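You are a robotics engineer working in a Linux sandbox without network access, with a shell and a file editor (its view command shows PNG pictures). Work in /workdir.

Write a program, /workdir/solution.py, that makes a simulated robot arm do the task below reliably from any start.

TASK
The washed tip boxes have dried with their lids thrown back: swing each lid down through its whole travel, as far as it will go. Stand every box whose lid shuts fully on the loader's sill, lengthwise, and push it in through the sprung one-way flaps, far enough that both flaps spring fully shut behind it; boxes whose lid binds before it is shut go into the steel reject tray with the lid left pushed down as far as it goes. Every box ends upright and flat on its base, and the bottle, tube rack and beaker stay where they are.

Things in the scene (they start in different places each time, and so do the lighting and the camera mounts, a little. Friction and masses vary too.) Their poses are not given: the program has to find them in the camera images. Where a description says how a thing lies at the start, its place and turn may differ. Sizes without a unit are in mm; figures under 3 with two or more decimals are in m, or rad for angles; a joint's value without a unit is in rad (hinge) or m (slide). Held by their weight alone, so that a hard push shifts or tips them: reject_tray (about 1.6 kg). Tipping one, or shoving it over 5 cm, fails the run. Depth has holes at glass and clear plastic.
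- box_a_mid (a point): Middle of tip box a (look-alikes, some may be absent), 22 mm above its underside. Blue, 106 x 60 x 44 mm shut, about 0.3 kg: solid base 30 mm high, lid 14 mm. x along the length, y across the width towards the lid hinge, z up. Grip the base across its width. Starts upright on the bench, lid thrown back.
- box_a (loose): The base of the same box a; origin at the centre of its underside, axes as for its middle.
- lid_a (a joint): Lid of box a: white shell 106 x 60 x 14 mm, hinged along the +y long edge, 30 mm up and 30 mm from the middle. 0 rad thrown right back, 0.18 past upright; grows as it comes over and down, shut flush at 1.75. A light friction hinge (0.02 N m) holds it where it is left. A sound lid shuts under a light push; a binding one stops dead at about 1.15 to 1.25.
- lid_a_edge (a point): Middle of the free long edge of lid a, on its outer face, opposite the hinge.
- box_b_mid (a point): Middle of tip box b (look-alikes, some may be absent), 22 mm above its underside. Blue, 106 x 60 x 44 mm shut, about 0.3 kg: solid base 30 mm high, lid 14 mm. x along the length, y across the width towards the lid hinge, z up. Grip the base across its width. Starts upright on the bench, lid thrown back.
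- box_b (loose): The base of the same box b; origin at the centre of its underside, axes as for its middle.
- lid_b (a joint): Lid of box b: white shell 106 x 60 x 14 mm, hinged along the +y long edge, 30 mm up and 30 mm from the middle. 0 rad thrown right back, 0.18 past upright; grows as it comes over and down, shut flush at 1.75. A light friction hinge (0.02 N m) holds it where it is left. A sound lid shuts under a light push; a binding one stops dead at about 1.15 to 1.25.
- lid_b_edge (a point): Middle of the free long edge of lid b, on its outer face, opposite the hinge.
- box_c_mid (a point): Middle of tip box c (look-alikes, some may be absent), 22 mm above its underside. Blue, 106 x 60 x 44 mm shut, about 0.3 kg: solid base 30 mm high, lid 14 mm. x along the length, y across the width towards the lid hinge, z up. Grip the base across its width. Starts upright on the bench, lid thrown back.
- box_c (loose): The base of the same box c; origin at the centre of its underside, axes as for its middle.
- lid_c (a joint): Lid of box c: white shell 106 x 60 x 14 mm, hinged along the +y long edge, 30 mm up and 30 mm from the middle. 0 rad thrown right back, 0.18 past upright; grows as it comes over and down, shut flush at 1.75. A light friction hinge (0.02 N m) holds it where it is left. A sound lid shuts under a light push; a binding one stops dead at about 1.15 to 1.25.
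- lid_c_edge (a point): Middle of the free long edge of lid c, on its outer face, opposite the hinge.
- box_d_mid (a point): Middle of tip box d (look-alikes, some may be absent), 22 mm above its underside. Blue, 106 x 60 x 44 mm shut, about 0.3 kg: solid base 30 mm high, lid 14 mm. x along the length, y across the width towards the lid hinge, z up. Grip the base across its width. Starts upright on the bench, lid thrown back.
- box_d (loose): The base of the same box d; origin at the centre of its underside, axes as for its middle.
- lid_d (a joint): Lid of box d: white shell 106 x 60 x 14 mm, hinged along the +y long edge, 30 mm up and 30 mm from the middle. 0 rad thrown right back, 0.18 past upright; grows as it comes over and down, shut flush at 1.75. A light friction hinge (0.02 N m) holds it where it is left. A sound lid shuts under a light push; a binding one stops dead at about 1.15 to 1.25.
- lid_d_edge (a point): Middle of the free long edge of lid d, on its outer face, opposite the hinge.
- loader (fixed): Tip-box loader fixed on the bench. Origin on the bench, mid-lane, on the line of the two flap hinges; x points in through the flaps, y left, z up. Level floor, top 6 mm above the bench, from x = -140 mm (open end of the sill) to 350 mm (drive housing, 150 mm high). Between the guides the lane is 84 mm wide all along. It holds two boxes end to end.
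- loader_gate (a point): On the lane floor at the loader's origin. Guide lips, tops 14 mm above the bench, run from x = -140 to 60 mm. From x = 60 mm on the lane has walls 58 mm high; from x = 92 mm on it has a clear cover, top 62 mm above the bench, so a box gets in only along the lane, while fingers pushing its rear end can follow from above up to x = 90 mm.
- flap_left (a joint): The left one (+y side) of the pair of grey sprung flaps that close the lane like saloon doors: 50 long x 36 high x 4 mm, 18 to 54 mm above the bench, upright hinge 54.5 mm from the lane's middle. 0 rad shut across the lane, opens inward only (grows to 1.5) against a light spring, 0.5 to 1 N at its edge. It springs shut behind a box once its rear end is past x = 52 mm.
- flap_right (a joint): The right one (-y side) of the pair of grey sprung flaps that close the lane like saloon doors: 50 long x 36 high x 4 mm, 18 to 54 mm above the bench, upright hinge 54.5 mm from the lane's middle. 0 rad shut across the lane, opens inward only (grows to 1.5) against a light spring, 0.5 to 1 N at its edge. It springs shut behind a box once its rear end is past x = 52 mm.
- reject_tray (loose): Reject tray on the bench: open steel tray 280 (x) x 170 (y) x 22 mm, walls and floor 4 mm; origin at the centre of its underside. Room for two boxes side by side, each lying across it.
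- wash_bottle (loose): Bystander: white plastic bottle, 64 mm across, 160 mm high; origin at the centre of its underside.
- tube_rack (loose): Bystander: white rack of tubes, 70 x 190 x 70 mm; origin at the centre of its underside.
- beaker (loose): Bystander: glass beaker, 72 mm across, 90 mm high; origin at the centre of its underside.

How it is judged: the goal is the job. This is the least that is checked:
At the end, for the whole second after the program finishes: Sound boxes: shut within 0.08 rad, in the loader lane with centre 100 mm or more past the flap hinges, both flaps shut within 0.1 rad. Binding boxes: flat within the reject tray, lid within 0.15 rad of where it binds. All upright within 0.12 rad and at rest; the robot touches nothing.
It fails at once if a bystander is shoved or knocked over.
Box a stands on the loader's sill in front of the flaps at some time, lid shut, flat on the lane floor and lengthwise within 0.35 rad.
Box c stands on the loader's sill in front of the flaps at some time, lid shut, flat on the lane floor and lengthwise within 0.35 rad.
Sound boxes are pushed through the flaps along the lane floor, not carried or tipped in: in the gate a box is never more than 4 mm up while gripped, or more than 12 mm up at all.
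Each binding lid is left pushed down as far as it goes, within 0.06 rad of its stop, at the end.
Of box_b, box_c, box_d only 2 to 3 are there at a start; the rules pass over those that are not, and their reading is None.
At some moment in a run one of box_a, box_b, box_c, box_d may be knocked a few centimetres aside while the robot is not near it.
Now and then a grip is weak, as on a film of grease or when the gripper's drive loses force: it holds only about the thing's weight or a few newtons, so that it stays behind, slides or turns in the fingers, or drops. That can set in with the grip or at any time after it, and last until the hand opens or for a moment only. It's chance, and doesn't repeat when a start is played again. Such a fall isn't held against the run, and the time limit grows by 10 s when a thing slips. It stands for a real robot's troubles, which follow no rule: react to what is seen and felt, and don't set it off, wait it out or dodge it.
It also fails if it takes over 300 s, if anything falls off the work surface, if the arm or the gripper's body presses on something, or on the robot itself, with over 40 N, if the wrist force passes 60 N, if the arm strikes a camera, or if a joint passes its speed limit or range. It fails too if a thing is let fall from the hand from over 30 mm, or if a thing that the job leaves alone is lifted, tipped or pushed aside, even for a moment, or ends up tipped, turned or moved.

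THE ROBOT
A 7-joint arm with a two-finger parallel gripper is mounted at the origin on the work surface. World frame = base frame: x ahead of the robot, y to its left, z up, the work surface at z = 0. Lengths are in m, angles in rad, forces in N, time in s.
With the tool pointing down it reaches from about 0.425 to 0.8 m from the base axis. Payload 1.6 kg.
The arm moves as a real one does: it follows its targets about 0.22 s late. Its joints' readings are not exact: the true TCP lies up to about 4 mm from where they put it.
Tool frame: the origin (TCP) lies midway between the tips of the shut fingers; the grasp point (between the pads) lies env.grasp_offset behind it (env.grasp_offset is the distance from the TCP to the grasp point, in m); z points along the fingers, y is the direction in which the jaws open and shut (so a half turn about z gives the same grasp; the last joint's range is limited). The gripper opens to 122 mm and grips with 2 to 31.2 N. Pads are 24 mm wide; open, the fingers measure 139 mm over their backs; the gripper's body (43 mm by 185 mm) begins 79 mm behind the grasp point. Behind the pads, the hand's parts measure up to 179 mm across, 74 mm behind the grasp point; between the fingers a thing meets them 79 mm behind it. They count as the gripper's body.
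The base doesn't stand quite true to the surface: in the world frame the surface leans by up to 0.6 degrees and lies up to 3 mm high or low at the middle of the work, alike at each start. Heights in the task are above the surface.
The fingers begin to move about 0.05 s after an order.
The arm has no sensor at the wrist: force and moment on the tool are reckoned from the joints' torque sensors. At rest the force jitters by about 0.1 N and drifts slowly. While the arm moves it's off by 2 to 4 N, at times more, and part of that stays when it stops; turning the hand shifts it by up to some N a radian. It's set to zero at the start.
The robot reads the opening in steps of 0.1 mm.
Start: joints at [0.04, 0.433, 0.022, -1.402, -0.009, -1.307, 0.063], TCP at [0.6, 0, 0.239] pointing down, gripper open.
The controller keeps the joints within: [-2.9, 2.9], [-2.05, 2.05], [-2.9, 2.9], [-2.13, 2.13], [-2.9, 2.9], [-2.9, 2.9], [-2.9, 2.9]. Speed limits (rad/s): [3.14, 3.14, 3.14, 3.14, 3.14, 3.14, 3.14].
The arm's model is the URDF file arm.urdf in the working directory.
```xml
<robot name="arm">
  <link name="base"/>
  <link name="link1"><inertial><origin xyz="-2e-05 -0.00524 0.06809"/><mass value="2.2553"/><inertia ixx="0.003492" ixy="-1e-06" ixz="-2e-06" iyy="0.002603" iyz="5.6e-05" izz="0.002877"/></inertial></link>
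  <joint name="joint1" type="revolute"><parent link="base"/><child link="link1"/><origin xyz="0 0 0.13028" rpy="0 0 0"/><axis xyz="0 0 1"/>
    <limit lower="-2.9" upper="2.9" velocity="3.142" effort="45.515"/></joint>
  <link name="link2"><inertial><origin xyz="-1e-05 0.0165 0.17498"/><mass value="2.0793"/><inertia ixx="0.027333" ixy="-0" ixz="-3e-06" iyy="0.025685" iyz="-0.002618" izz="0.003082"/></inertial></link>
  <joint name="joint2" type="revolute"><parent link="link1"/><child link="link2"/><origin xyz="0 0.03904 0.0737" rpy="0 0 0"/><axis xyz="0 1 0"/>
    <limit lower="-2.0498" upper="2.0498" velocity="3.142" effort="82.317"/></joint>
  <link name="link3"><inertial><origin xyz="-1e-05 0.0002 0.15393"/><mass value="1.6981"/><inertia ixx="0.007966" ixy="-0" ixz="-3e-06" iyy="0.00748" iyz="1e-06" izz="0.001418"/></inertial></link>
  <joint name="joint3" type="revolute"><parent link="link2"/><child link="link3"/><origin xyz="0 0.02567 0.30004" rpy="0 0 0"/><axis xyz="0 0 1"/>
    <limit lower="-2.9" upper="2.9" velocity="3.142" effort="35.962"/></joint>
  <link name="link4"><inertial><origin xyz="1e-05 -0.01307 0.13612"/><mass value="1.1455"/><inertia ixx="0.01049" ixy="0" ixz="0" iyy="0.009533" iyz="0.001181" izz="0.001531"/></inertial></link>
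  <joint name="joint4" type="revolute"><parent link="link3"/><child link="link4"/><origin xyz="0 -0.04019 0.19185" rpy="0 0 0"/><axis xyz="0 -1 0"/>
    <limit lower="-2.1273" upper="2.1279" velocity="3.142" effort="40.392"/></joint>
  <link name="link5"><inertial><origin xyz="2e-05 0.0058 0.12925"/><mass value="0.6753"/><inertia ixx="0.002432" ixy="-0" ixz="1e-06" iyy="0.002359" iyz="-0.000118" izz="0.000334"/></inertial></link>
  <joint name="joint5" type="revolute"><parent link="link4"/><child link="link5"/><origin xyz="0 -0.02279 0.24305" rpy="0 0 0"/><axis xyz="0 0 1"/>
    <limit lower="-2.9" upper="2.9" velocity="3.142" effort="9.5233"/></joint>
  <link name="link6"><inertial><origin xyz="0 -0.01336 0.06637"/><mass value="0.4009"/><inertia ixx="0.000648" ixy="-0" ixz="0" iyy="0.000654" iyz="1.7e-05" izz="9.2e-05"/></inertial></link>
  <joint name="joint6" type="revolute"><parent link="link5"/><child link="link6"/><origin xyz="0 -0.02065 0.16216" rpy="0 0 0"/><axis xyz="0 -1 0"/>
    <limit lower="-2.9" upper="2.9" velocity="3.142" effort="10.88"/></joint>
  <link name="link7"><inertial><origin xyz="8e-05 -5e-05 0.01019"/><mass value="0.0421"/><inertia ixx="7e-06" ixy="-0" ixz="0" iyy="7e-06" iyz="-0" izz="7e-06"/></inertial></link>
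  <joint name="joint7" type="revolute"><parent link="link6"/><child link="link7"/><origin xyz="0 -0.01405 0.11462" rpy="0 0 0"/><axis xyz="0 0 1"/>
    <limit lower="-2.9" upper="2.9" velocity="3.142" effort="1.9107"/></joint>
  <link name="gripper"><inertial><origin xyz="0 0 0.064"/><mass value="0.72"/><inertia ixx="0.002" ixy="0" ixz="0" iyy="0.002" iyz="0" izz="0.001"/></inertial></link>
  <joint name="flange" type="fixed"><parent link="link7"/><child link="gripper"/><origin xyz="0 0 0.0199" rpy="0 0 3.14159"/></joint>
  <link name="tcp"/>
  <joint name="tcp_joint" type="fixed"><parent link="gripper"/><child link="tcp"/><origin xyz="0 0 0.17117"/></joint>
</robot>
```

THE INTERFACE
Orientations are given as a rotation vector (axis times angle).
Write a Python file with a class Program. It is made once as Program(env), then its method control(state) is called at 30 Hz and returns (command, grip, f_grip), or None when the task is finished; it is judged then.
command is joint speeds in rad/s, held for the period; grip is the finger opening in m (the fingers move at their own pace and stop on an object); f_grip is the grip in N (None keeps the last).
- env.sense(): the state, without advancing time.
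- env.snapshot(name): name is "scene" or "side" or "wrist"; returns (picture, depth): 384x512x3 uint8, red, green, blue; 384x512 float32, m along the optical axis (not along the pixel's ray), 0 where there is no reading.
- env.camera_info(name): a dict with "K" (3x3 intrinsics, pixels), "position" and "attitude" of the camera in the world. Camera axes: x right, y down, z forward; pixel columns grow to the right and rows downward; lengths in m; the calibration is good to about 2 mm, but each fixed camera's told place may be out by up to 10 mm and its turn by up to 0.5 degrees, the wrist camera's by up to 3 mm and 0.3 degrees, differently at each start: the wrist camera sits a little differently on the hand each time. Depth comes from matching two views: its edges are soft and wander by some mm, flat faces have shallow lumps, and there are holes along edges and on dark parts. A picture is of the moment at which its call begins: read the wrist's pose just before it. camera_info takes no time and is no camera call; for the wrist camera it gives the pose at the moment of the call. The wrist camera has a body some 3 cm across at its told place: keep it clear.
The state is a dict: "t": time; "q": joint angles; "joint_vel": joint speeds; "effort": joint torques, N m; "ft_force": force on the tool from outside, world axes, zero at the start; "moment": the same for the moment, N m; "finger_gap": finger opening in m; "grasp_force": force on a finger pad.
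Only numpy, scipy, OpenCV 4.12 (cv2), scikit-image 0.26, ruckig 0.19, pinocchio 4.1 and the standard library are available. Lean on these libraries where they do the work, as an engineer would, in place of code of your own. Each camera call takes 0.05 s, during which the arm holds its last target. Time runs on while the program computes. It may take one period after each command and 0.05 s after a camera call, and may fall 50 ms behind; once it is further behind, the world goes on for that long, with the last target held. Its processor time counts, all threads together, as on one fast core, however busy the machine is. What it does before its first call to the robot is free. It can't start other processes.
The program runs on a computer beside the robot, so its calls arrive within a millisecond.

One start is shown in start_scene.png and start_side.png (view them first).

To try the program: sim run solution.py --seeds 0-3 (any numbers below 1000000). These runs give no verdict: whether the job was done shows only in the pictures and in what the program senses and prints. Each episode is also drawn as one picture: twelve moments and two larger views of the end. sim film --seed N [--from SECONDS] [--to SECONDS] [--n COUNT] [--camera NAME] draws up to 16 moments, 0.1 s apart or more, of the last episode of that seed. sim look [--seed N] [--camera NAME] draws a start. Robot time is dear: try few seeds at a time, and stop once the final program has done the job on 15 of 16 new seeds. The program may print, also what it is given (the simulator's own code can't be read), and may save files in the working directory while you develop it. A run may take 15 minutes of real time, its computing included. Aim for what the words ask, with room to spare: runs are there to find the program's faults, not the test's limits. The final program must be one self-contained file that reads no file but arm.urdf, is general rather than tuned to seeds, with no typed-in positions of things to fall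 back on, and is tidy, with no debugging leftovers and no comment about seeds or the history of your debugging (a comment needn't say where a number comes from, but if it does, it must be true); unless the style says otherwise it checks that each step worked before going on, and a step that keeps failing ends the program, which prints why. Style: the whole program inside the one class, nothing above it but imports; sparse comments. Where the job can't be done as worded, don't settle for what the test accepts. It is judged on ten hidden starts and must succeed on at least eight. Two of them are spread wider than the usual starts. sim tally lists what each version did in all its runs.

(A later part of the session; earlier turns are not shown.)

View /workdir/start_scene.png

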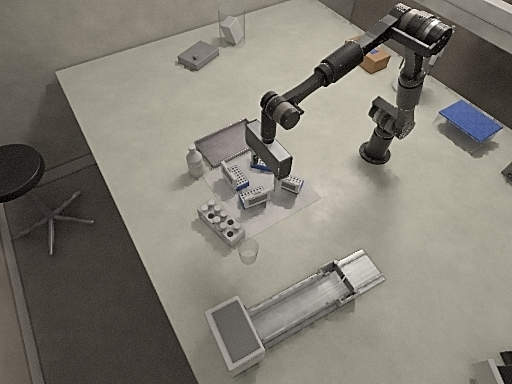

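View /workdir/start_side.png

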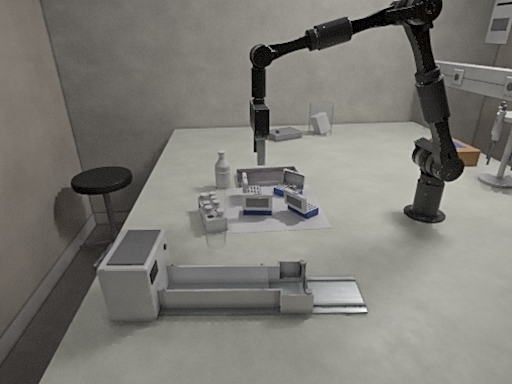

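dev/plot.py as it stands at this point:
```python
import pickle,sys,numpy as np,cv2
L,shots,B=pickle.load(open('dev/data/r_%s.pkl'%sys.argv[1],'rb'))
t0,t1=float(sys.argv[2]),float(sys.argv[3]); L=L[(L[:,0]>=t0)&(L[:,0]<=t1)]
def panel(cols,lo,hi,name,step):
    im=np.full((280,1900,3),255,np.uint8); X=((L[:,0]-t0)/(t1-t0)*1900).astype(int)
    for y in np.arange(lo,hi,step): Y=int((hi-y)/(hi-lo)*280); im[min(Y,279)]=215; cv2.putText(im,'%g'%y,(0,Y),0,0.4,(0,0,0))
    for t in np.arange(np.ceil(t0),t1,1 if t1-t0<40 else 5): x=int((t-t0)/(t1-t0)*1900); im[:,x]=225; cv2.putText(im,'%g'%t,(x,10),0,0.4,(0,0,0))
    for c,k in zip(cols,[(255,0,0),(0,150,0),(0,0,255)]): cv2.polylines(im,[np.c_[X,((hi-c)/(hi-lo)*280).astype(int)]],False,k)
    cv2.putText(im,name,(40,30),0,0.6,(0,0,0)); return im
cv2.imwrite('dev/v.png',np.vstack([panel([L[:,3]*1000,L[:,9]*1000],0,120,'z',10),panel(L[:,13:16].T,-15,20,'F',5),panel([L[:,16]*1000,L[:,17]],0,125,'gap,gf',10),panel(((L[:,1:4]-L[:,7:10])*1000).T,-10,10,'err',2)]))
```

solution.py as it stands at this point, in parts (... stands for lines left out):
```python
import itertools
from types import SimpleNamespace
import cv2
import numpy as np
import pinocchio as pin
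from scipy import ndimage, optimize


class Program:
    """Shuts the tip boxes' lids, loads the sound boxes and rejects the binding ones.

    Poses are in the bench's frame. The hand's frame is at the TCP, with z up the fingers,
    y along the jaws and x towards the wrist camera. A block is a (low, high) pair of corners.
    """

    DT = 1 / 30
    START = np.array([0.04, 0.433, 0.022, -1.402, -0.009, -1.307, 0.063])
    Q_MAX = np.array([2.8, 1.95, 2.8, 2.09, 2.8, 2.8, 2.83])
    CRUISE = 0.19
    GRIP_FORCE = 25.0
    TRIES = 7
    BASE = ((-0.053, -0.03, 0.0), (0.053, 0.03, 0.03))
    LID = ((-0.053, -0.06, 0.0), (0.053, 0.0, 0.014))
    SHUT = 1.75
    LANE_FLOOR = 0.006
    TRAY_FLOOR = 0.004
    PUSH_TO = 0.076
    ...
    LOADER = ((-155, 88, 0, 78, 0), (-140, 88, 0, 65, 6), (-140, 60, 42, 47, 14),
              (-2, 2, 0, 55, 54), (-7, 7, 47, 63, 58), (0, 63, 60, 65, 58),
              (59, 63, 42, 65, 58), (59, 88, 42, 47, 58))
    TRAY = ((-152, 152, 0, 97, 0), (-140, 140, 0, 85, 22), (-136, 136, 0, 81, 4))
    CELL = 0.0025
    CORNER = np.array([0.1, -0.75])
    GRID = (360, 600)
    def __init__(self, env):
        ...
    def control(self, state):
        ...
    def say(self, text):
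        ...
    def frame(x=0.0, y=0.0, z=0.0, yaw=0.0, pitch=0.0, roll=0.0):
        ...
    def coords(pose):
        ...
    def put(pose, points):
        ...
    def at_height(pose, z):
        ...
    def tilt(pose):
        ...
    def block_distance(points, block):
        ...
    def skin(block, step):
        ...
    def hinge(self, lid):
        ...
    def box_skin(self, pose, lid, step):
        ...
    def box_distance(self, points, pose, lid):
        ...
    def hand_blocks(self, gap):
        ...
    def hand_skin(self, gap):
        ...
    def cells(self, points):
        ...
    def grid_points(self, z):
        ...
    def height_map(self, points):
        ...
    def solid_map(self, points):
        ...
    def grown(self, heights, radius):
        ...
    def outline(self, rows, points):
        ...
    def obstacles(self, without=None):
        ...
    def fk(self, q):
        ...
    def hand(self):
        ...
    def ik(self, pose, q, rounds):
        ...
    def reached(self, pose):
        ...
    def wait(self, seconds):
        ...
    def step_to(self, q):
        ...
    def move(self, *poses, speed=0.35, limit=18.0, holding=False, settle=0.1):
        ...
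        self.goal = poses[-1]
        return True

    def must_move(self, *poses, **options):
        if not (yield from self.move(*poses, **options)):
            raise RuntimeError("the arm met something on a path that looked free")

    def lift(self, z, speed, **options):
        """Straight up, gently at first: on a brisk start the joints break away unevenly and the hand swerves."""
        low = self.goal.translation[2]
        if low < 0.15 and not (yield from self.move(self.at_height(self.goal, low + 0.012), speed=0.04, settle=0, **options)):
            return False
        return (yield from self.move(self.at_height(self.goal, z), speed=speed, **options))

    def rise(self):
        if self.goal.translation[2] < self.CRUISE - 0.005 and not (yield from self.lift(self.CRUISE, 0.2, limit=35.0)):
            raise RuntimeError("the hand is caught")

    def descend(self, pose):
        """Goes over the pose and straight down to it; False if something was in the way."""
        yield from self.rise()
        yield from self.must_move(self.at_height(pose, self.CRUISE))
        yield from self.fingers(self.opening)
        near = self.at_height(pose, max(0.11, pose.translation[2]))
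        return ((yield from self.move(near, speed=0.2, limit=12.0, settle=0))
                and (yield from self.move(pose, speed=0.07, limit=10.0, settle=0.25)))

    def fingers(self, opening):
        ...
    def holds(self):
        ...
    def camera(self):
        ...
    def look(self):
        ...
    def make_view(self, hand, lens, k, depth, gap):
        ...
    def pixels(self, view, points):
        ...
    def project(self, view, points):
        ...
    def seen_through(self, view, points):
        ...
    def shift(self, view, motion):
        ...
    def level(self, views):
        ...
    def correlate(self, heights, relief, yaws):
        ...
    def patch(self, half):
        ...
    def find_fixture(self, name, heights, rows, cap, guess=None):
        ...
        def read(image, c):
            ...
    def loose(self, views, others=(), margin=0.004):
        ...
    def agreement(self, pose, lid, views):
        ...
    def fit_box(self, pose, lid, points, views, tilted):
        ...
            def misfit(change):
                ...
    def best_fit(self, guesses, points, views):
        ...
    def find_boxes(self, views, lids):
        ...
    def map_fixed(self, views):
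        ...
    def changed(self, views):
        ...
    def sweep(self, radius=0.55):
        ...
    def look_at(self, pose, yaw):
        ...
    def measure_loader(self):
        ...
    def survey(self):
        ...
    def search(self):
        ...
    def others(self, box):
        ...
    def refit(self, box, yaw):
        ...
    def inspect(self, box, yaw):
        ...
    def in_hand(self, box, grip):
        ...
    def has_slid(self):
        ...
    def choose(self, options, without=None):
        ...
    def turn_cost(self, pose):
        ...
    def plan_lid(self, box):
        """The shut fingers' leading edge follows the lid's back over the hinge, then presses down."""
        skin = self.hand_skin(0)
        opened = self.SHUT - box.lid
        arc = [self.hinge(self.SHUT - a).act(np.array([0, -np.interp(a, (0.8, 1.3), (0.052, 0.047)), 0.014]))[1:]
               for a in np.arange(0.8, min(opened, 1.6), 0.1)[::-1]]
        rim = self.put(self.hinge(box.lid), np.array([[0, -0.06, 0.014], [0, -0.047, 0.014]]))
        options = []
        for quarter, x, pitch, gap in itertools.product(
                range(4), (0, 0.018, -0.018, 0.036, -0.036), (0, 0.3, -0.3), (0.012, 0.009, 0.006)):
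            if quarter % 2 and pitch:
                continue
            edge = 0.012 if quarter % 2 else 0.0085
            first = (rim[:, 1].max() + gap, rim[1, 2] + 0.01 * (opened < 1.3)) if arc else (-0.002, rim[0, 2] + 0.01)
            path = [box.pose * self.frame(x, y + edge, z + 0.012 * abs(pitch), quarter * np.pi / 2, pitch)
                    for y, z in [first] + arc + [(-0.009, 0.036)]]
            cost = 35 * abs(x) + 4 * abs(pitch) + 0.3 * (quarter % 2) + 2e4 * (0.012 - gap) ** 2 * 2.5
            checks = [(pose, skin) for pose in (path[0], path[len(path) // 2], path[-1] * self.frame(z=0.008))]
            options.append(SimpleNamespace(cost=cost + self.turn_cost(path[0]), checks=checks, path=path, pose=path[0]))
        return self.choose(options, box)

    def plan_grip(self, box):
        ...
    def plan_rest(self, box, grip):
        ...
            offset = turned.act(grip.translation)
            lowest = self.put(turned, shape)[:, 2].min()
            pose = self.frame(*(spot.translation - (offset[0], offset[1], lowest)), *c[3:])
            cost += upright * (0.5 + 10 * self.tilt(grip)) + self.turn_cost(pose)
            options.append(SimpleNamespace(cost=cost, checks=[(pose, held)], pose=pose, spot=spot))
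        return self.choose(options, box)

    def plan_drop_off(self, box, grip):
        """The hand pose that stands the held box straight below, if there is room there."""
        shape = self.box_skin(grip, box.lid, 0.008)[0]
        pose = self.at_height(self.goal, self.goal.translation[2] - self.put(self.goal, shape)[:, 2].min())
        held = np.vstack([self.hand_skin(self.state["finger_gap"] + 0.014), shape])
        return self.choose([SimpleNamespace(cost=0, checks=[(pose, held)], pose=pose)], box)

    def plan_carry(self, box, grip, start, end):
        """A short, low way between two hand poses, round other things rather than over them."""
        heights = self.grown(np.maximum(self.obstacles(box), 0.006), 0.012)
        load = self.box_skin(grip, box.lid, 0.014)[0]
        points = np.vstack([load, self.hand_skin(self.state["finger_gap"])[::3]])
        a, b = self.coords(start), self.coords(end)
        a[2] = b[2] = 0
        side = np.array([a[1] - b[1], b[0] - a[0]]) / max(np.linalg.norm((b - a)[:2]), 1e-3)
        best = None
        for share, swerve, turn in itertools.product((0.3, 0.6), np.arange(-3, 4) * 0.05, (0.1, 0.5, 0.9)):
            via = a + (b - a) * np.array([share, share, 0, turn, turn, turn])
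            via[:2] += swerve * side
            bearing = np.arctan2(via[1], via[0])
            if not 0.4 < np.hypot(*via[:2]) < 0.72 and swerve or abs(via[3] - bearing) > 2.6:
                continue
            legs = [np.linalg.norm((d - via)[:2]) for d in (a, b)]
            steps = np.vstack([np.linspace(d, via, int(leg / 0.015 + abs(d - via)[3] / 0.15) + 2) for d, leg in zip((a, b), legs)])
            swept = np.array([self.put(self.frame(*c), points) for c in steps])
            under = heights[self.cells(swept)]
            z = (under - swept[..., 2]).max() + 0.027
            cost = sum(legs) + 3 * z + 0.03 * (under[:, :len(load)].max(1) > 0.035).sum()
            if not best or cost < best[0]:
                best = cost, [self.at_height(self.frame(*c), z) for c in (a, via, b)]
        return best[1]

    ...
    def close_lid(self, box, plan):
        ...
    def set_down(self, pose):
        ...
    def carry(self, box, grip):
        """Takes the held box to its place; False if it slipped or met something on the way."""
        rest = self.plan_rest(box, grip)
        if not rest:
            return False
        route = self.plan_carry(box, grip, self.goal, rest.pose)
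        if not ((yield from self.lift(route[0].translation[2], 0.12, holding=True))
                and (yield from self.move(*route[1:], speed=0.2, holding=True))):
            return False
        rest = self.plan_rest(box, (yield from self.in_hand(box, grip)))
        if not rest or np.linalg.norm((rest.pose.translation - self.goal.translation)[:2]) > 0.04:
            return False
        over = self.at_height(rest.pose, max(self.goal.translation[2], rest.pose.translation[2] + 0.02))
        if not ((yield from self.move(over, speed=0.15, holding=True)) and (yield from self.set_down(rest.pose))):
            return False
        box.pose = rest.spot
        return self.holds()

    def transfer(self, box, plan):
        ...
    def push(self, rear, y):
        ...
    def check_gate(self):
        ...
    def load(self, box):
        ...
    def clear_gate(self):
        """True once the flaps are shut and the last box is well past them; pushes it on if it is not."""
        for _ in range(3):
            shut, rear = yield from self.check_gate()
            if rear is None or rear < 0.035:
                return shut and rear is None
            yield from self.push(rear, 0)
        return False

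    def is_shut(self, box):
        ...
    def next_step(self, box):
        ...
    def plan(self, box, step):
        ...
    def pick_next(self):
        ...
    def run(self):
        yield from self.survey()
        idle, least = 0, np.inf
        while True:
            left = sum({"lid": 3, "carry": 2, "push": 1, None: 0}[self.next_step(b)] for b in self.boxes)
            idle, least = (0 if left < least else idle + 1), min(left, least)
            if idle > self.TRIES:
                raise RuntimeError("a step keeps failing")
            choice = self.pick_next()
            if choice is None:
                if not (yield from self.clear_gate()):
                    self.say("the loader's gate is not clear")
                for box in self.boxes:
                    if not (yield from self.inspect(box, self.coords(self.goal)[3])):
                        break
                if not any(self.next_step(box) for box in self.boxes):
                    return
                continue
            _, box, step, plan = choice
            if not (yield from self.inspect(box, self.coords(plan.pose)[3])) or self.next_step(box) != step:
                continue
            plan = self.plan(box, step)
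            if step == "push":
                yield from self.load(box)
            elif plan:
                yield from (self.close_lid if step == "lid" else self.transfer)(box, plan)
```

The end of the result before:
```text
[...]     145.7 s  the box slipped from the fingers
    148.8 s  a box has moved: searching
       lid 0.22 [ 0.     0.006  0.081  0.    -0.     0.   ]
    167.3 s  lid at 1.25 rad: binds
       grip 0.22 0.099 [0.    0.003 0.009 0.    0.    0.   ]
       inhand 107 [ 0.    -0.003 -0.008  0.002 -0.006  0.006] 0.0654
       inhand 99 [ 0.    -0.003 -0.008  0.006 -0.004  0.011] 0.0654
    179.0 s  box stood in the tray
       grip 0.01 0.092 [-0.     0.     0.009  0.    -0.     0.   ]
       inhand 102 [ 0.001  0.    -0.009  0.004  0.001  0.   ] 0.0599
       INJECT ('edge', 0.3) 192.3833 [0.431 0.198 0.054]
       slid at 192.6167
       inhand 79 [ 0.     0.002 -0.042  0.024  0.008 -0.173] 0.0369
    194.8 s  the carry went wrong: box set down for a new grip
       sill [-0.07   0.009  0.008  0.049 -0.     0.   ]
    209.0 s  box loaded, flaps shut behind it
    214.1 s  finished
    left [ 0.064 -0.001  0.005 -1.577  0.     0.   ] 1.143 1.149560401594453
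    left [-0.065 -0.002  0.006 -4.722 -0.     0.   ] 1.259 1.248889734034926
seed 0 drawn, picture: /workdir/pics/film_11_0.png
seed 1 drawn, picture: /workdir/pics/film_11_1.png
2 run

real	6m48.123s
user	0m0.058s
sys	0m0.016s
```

```bash
cd /workdir; sim film --seed 0 --from 120.3 --to 127 --n 16 --camera wrist;  python dev/plot.py 955809 116 128
```

View /workdir/dev/v.png

```bash
cd /workdir; ls -t pics | head -3
```

```text
picture: /workdir/pics/part_1_0.png
```

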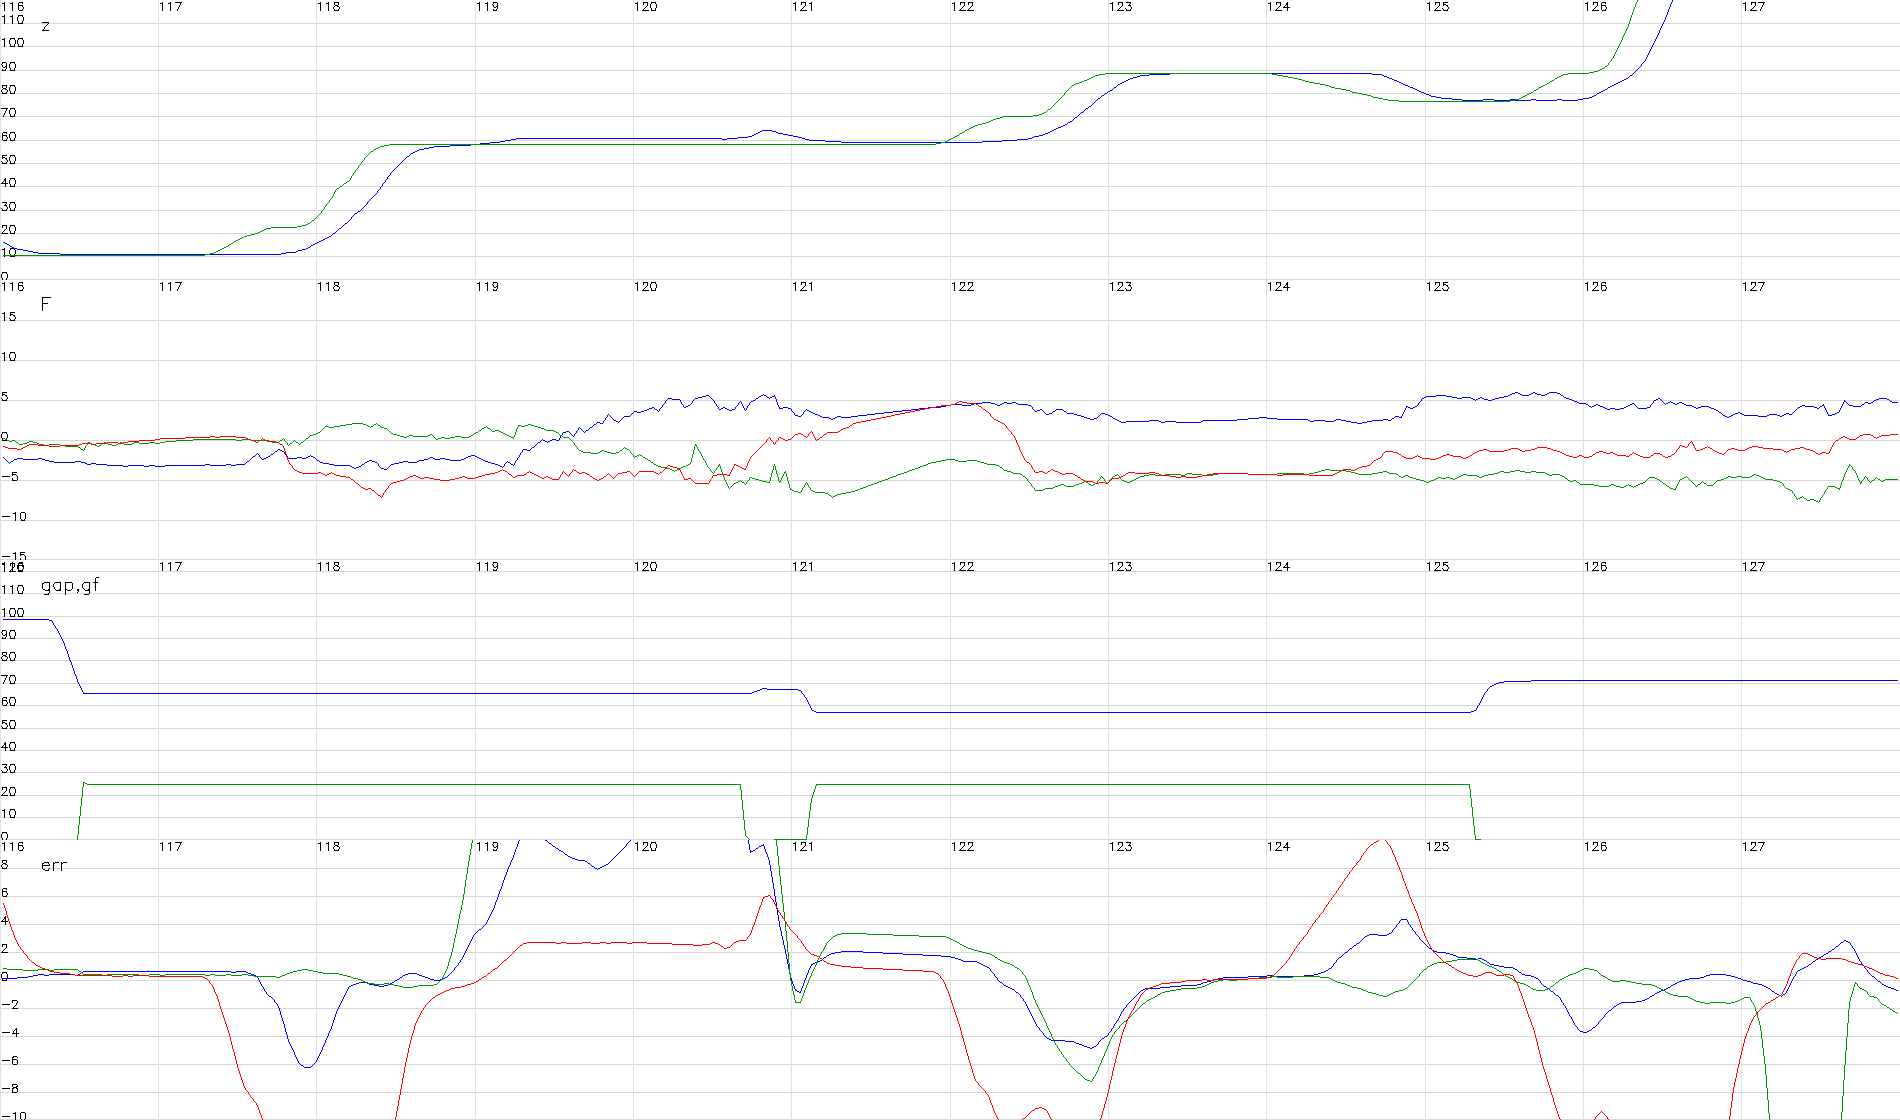

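```text
part_1_0.png
film_11_1.png
film_11_0.png
```

View /workdir/pics/part_1_0.png

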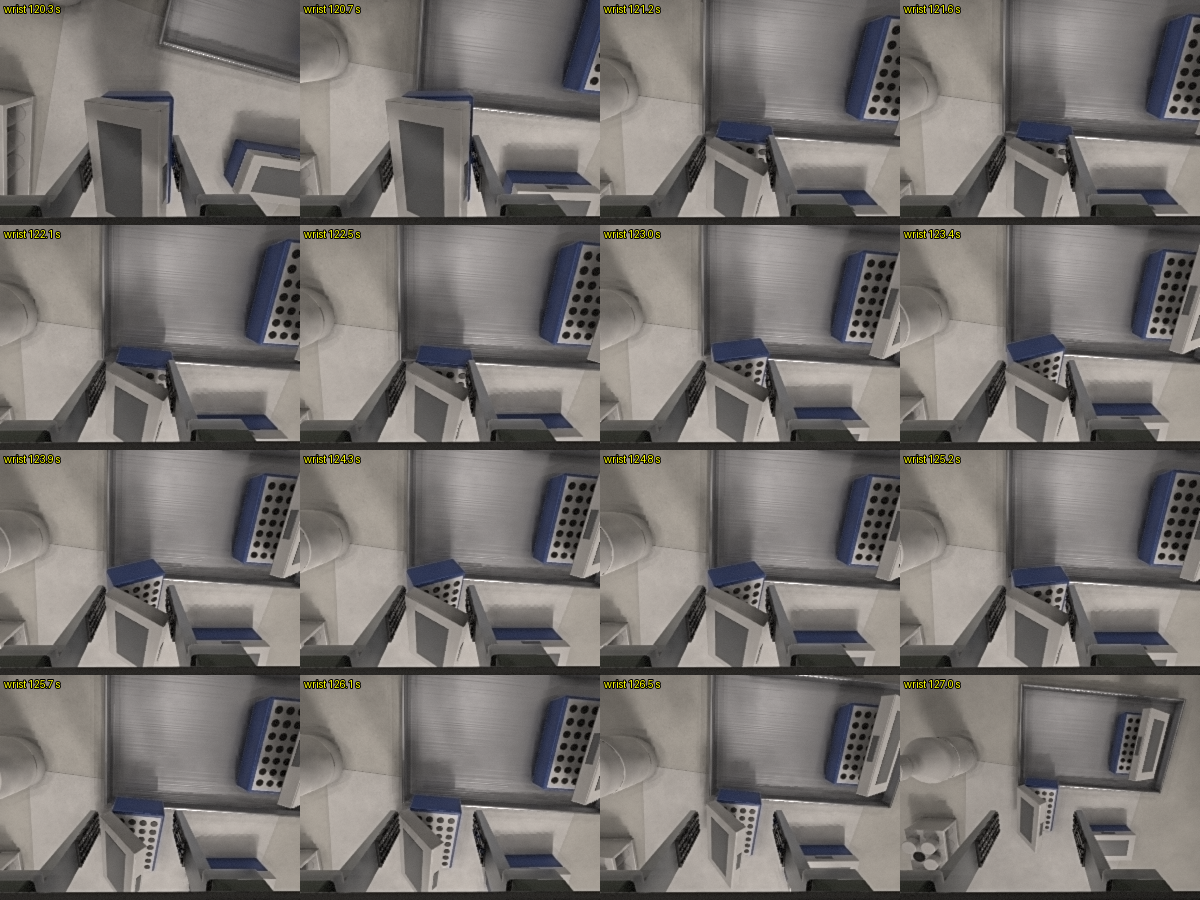

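```bash
cd /workdir; python - <<'E'
s=open('solution.py').read()
def rep(a,b):
    global s
    assert s.count(a)==1,a
    s=s.replace(a,b)
def between(a,b,new):
    global s
    i=s.index(a); j=s.index(b,i); s=s[:i]+new+s[j:]
between("    def lift(self","    def descend",'''    def rise(self):
        if self.goal.translation[2] < self.CRUISE - 0.005:
            yield from self.must_move(self.at_height(self.goal, self.CRUISE), speed=0.16, limit=35.0)

''')
rep("(yield from self.lift(route[0].translation[2], 0.12, holding=True))","(yield from self.move(route[0], speed=0.1, holding=True))")
between("    def plan_drop_off","    def plan_carry",'''    def plan_drop_off(self, box, grip):
        """The hand pose that stands the held box straight below: on clear ground, or on a low edge if barely held."""
        shape = self.put(self.goal, self.box_skin(grip, box.lid, 0.004)[0])
        under = np.maximum(self.obstacles(box)[self.cells(shape)], 0)
        drop = max((shape[:, 2] - under).min(), 0)
        barely = grip.translation[2] < -0.025
        if under.max() > (0.025 if barely else 0) and not (barely and drop < 0.008):
            return None
        pose = self.at_height(self.goal, self.goal.translation[2] - drop)
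        checks = [(pose, self.hand_skin(self.state["finger_gap"] + 0.014))]
        return self.choose([SimpleNamespace(cost=0, checks=checks, pose=pose)], box)

''')
rep('''            if rear is None or rear < 0.035:
                return shut and rear is None
            yield from self.push(rear, 0)
''','''            if rear is None or rear < 0.033:
                return shut and rear is None
            yield from self.push(max(rear, 0.041), 0)
''')
rep('''                    self.say("the loader's gate is not clear")''','''                    raise RuntimeError("the loader's gate is not clear")''')
rep("2e4 * (0.012 - gap) ** 2 * 2.5","5e4 * (0.012 - gap) ** 2")
rep("The hand's frame is at the TCP","The hand's frame is at the TCP")
open('solution.py','w').write(s)
E
sed -n '/# Planning/,$p' solution.py; awk 'length>120' solution.py | wc -l; wc -l solution.py
```

```text
    # Planning

    def choose(self, options, without=None):
        """The cheapest option, counting any lack of room round the hand as cost.

        An option has a cost and checks: (hand pose, points in the hand's frame) pairs.
        """
        heights = self.obstacles(without)
        margins = np.arange(5) * self.CELL
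        maps = np.array([self.grown(heights, m) + 0.7 * m for m in margins])
        fines = (12, 6, 2.5, 0.8, 0)
        best = None
        for option in sorted(options, key=lambda o: o.cost):
            if best and option.cost >= best.cost:
                break
            poses = [self.reached(pose) for pose, _ in option.checks]
            if any(pose is None for pose in poses):
                continue
            points = np.vstack([self.put(pose, check[1]) for pose, check in zip(poses, option.checks)])
            i, j = self.cells(points)
            room = (points[:, 2] > maps[:, i, j]).all(1).sum()
            option.cost += fines[room - 1] + 3 * self.tilt(option.checks[0][0].actInv(poses[0]))
            if room and (not best or option.cost < best.cost):
                best = option
        return best

    def turn_cost(self, pose):
        x, y, _, yaw = self.coords(pose)[:4]
        return 0.1 * abs(yaw - self.coords(self.goal)[3]) + 0.1 * abs(yaw - np.arctan2(y, x))

    def plan_lid(self, box):
        """The shut fingers' leading edge follows the lid's back over the hinge, then presses down."""
        skin = self.hand_skin(0)
        opened = self.SHUT - box.lid
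        arc = [self.hinge(self.SHUT - a).act(np.array([0, -np.interp(a, (0.8, 1.3), (0.052, 0.047)), 0.014]))[1:]
               for a in np.arange(0.8, min(opened, 1.6), 0.1)[::-1]]
        rim = self.put(self.hinge(box.lid), np.array([[0, -0.06, 0.014], [0, -0.047, 0.014]]))
        options = []
        for quarter, x, pitch, gap in itertools.product(
                range(4), (0, 0.018, -0.018, 0.036, -0.036), (0, 0.3, -0.3), (0.012, 0.009, 0.006)):
            if quarter % 2 and pitch:
                continue
            edge = 0.012 if quarter % 2 else 0.0085
            first = (rim[:, 1].max() + gap, rim[1, 2] + 0.01 * (opened < 1.3)) if arc else (-0.002, rim[0, 2] + 0.01)
            path = [box.pose * self.frame(x, y + edge, z + 0.012 * abs(pitch), quarter * np.pi / 2, pitch)
                    for y, z in [first] + arc + [(-0.009, 0.036)]]
            cost = 35 * abs(x) + 4 * abs(pitch) + 0.3 * (quarter % 2) + 5e4 * (0.012 - gap) ** 2
            checks = [(pose, skin) for pose in (path[0], path[len(path) // 2], path[-1] * self.frame(z=0.008))]
            options.append(SimpleNamespace(cost=cost + self.turn_cost(path[0]), checks=checks, path=path, pose=path[0]))
        return self.choose(options, box)

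    def plan_grip(self, box):
        """Across the base's width; by the ends only if there is no room for that."""
        overhang = max(0, 0.014 * np.sin(self.SHUT - box.lid))
        options = []
        for quarter, spare in itertools.product(range(4), (0.016, 0.011, 0.007)):
            ends = quarter % 2
            opening = min(0.122, (0.106 if ends else 0.06 + overhang) + 2 * spare)
            skin = self.hand_skin(opening)
            for x, pitch in itertools.product([0] if ends else (0, 0.012, -0.012, 0.024, -0.024),
                                              (0, 0.2, -0.2, 0.4, -0.4, 0.55, -0.55)):
                grip = self.frame(x, overhang / 2, 0.009 + 0.012 * abs(pitch), quarter * np.pi / 2, pitch)
                pose = box.pose * grip
                cost = 50 * abs(x) + 5 * abs(pitch) + 20 * (0.016 - spare) + 4 * ends + self.turn_cost(pose)
                options.append(SimpleNamespace(cost=cost, checks=[(pose, skin)], pose=pose, opening=opening))
        return self.choose(options)

    def plan_rest(self, box, grip):
        """Where to stand the held box: on the sill or in the tray."""
        if box.stop is None:
            spots = [(self.loader * self.frame(x, 0, self.LANE_FLOOR, yaw), 40 * abs(x + 0.072))
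                     for x in (-0.072, -0.08) for yaw in (0, np.pi)]
        else:
            spots = [(self.tray * self.frame(x, y, self.TRAY_FLOOR, yaw), 40 * abs(abs(x) - 0.065) + 40 * abs(y))
                     for x in np.arange(-0.085, 0.09, 0.01) for y in (0, 0.01, -0.01) for yaw in (np.pi / 2, -np.pi / 2)]
        shape = self.box_skin(grip, box.lid, 0.008)[0]
        skin = self.hand_skin(self.state["finger_gap"] + 0.014)
        held = np.vstack([skin, shape]) + (0, 0, 0.009 * (box.stop is None))
        options = []
        for (spot, cost), upright in itertools.product(spots, (0, 0.5, 1)):
            c = self.coords(spot * grip.inverse())
            c[4:] *= 1 - upright
            turned = self.frame(0, 0, 0, *c[3:])
            offset = turned.act(grip.translation)
            lowest = self.put(turned, shape)[:, 2].min()
            pose = self.frame(*(spot.translation - (offset[0], offset[1], lowest)), *c[3:])
            cost += upright * (0.5 + 10 * self.tilt(grip)) + self.turn_cost(pose)
            options.append(SimpleNamespace(cost=cost, checks=[(pose, held)], pose=pose, spot=spot))
        return self.choose(options, box)

    def plan_drop_off(self, box, grip):
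        """The hand pose that stands the held box straight below: on clear ground, or on a low edge if barely held."""
        shape = self.put(self.goal, self.box_skin(grip, box.lid, 0.004)[0])
        under = np.maximum(self.obstacles(box)[self.cells(shape)], 0)
        drop = max((shape[:, 2] - under).min(), 0)
        barely = grip.translation[2] < -0.025
        if under.max() > (0.025 if barely else 0) and not (barely and drop < 0.008):
            return None
        pose = self.at_height(self.goal, self.goal.translation[2] - drop)
        checks = [(pose, self.hand_skin(self.state["finger_gap"] + 0.014))]
        return self.choose([SimpleNamespace(cost=0, checks=checks, pose=pose)], box)

    def plan_carry(self, box, grip, start, end):
        """A short, low way between two hand poses, round other things rather than over them."""
        heights = self.grown(np.maximum(self.obstacles(box), 0.006), 0.012)
        load = self.box_skin(grip, box.lid, 0.014)[0]
        points = np.vstack([load, self.hand_skin(self.state["finger_gap"])[::3]])
        a, b = self.coords(start), self.coords(end)
        a[2] = b[2] = 0
        side = np.array([a[1] - b[1], b[0] - a[0]]) / max(np.linalg.norm((b - a)[:2]), 1e-3)
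        best = None
        for share, swerve, turn in itertools.product((0.3, 0.6), np.arange(-3, 4) * 0.05, (0.1, 0.5, 0.9)):
            via = a + (b - a) * np.array([share, share, 0, turn, turn, turn])
            via[:2] += swerve * side
            bearing = np.arctan2(via[1], via[0])
            if not 0.4 < np.hypot(*via[:2]) < 0.72 and swerve or abs(via[3] - bearing) > 2.6:
                continue
            legs = [np.linalg.norm((d - via)[:2]) for d in (a, b)]
            steps = np.vstack([np.linspace(d, via, int(leg / 0.015 + abs(d - via)[3] / 0.15) + 2) for d, leg in zip((a, b), legs)])
            swept = np.array([self.put(self.frame(*c), points) for c in steps])
            under = heights[self.cells(swept)]
            z = (under - swept[..., 2]).max() + 0.027
            cost = sum(legs) + 3 * z + 0.03 * (under[:, :len(load)].max(1) > 0.035).sum()
            if not best or cost < best[0]:
                best = cost, [self.at_height(self.frame(*c), z) for c in (a, via, b)]
        return best[1]

    # The steps of the job

    def close_lid(self, box, plan):
        self.opening = 0.0
        if not (yield from self.descend(plan.pose)):
            return self.say("something is in the way behind the lid")
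        if len(plan.path) > 2:
            yield from self.move(*plan.path[1:-1], speed=0.05, limit=10.0, settle=0.2)
        pressed = not (yield from self.move(plan.path[-1], speed=0.016, limit=7.0, settle=0.3))
        box.lid = self.SHUT if box.pose.actInv(self.hand()).translation[2] < 0.056 else 1.2
        if not (yield from self.refit(box, self.coords(plan.pose)[3])):
            return (yield from self.search())
        box.stop = box.lid if pressed and 1.05 < box.lid < 1.35 else None
        self.say(f"lid at {box.lid:.2f} rad: " + ("shut" if self.is_shut(box) else "binds" if box.stop else "not down yet"))

    def set_down(self, pose):
        """Lowers the held box until it bears and lets go; False if it met something well above its place."""
        z = pose.translation[2]
        free = self.goal.translation[2] < z + 0.02 or (
            yield from self.move(self.at_height(pose, z + 0.014), speed=0.07, limit=9.0, settle=0.2))
        if free and self.holds():
            yield from self.move(self.at_height(pose, z - 0.007), speed=0.016, limit=6.5, settle=0.3)
        if self.holds() and self.hand().translation[2] > z + 0.04:
            return False
        if self.holds():
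            yield from self.fingers(min(0.122, self.state["finger_gap"] + 0.014))
        return True

    def carry(self, box, grip):
        """Takes the held box to its place; False if it slipped or met something on the way."""
        rest = self.plan_rest(box, grip)
        if not rest:
            return False
        route = self.plan_carry(box, grip, self.goal, rest.pose)
        if not ((yield from self.move(route[0], speed=0.1, holding=True))
                and (yield from self.move(*route[1:], speed=0.2, holding=True))):
            return False
        rest = self.plan_rest(box, (yield from self.in_hand(box, grip)))
        if not rest or np.linalg.norm((rest.pose.translation - self.goal.translation)[:2]) > 0.04:
            return False
        over = self.at_height(rest.pose, max(self.goal.translation[2], rest.pose.translation[2] + 0.02))
        if not ((yield from self.move(over, speed=0.15, holding=True)) and (yield from self.set_down(rest.pose))):
            return False
        box.pose = rest.spot
        return self.holds()

    def transfer(self, box, plan):
        self.opening = plan.opening
        if not (yield from self.descend(plan.pose)):
            return self.say("something is in the way of the fingers")
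        yield from self.fingers(0.0)
        if not plan.opening - 0.045 < self.state["finger_gap"] < plan.opening - 0.005:
            yield from self.fingers(plan.opening)
            return self.say("the grip missed")
        grip = yield from self.in_hand(box, self.hand().actInv(box.pose))
        for _ in range(4):
            if (yield from self.carry(box, grip)):
                return self.say("box stood " + ("on the sill" if box.stop is None else "in the tray"))
            if self.holds():
                grip = yield from self.in_hand(box, grip)
            x, y, _, yaw = self.coords(self.hand() * grip)[:4]
            box.pose = self.frame(x, y, 0, yaw)
            if not self.holds():
                self.say("the box slipped from the fingers")
                break
            spot = self.plan_drop_off(box, grip)
            if spot and (yield from self.set_down(spot.pose)):
                self.say("the carry went wrong: box set down for a new grip")
                break
        else:
            raise RuntimeError("the held box cannot be set down")
        yield from self.inspect(box, self.coords(self.goal)[3])

    def push(self, rear, y):
        """Pushes along the lane from behind a box's rear end; returns how far the rear end got."""
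        z = self.LANE_FLOOR + 0.012
        self.opening = 0.022
        if not (yield from self.descend(self.loader * self.frame(rear - 0.024, y, z))):
            return rear
        yield from self.move(self.loader * self.frame(self.PUSH_TO - 0.012, 0, z), speed=0.06, limit=22.0, settle=0.4)
        rear = self.loader.actInv(self.hand()).translation[0] + 0.012
        yield from self.move(self.goal * self.frame(-0.005), speed=0.05, limit=35.0)
        return rear

    def check_gate(self):
        """Whether both flaps are shut, and where anything short of the lane's walls begins (None if nothing)."""
        view = yield from self.look_at(self.loader * self.frame(0.02), self.coords(self.loader)[3])
        x, y, z = self.put(self.loader.inverse(), view.points).T
        gate = (z > 0.025) & (abs(y) < 0.038) & (x > -0.15) & (x < 0.062)
        shut = all((gate & (abs(x) < 0.011) & (y * side > 0)).sum() > 20 for side in (1, -1))
        things = x[gate & (abs(x) > 0.011)]
        return shut, np.percentile(things, 2) if len(things) > 80 else None

    def load(self, box):
        x, y, _ = self.loader.actInv(box.pose).translation
        rear = yield from self.push(x - 0.053, y / 2)
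        box.pose = self.loader * self.frame(rear + 0.053, 0, self.LANE_FLOOR)
        if rear > 0.045 and (yield from self.clear_gate()):
            self.boxes = self.others(box)
            self.say("box loaded, flaps shut behind it")
        else:
            self.say("the box is not clear of the flaps")

    def clear_gate(self):
        """True once the flaps are shut and the last box is well past them; pushes it on if it is not."""
        for _ in range(3):
            shut, rear = yield from self.check_gate()
            if rear is None or rear < 0.033:
                return shut and rear is None
            yield from self.push(max(rear, 0.041), 0)
        return False

    def is_shut(self, box):
        return box.lid > self.SHUT - 0.05

    def next_step(self, box):
        if not self.is_shut(box) and (box.stop is None or box.lid < box.stop - 0.04):
            return "lid"
        level = self.tilt(box.pose) < 0.06
        footprint = self.put(box.pose, self.skin(self.BASE, 0.01)[0])
        if box.stop is None:
            x, y, z = self.put(self.loader.inverse(), footprint).T
            return "push" if level and abs(y).max() < 0.046 and x.min() > -0.17 and z.min() < 0.011 else "carry"
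        x, y, z = self.put(self.tray.inverse(), footprint).T
        return None if level and abs(x).max() < 0.138 and abs(y).max() < 0.083 and z.min() < 0.01 else "carry"

    def plan(self, box, step):
        if step == "push":
            return SimpleNamespace(cost=0, pose=self.loader)
        return self.plan_lid(box) if step == "lid" else self.plan_grip(box)

    def pick_next(self):
        """Lids before carrying, and the sill cleared before the next box comes; else the roomiest."""
        choices = []
        waiting = [(box, step) for box in self.boxes if (step := self.next_step(box))]
        for box, step in waiting:
            plan = self.plan(box, step)
            if plan:
                target = self.loader if box.stop is None else self.tray
                goal = self.goal if step == "lid" else target
                distance = np.linalg.norm((goal.translation - box.pose.translation)[:2])
                choices.append(({"push": 0, "lid": 50, "carry": 56}[step] + plan.cost + 3 * distance, box, step, plan))
        if waiting and not choices:
            raise RuntimeError("there is no room for the hand at any box that is left")
        return min(choices, key=lambda c: c[0], default=None)

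    def run(self):
        yield from self.survey()
        idle, least = 0, np.inf
        while True:
            left = sum({"lid": 3, "carry": 2, "push": 1, None: 0}[self.next_step(b)] for b in self.boxes)
            idle, least = (0 if left < least else idle + 1), min(left, least)
            if idle > self.TRIES:
                raise RuntimeError("a step keeps failing")
            choice = self.pick_next()
            if choice is None:
                if not (yield from self.clear_gate()):
                    raise RuntimeError("the loader's gate is not clear")
                for box in self.boxes:
                    if not (yield from self.inspect(box, self.coords(self.goal)[3])):
                        break
                if not any(self.next_step(box) for box in self.boxes):
                    return
                continue
            _, box, step, plan = choice
            if not (yield from self.inspect(box, self.coords(plan.pose)[3])) or self.next_step(box) != step:
                continue
            plan = self.plan(box, step)
            if step == "push":
                yield from self.load(box)
            elif plan:
                yield from (self.close_lid if step == "lid" else self.transfer)(box, plan)
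5
929 solution.py
```

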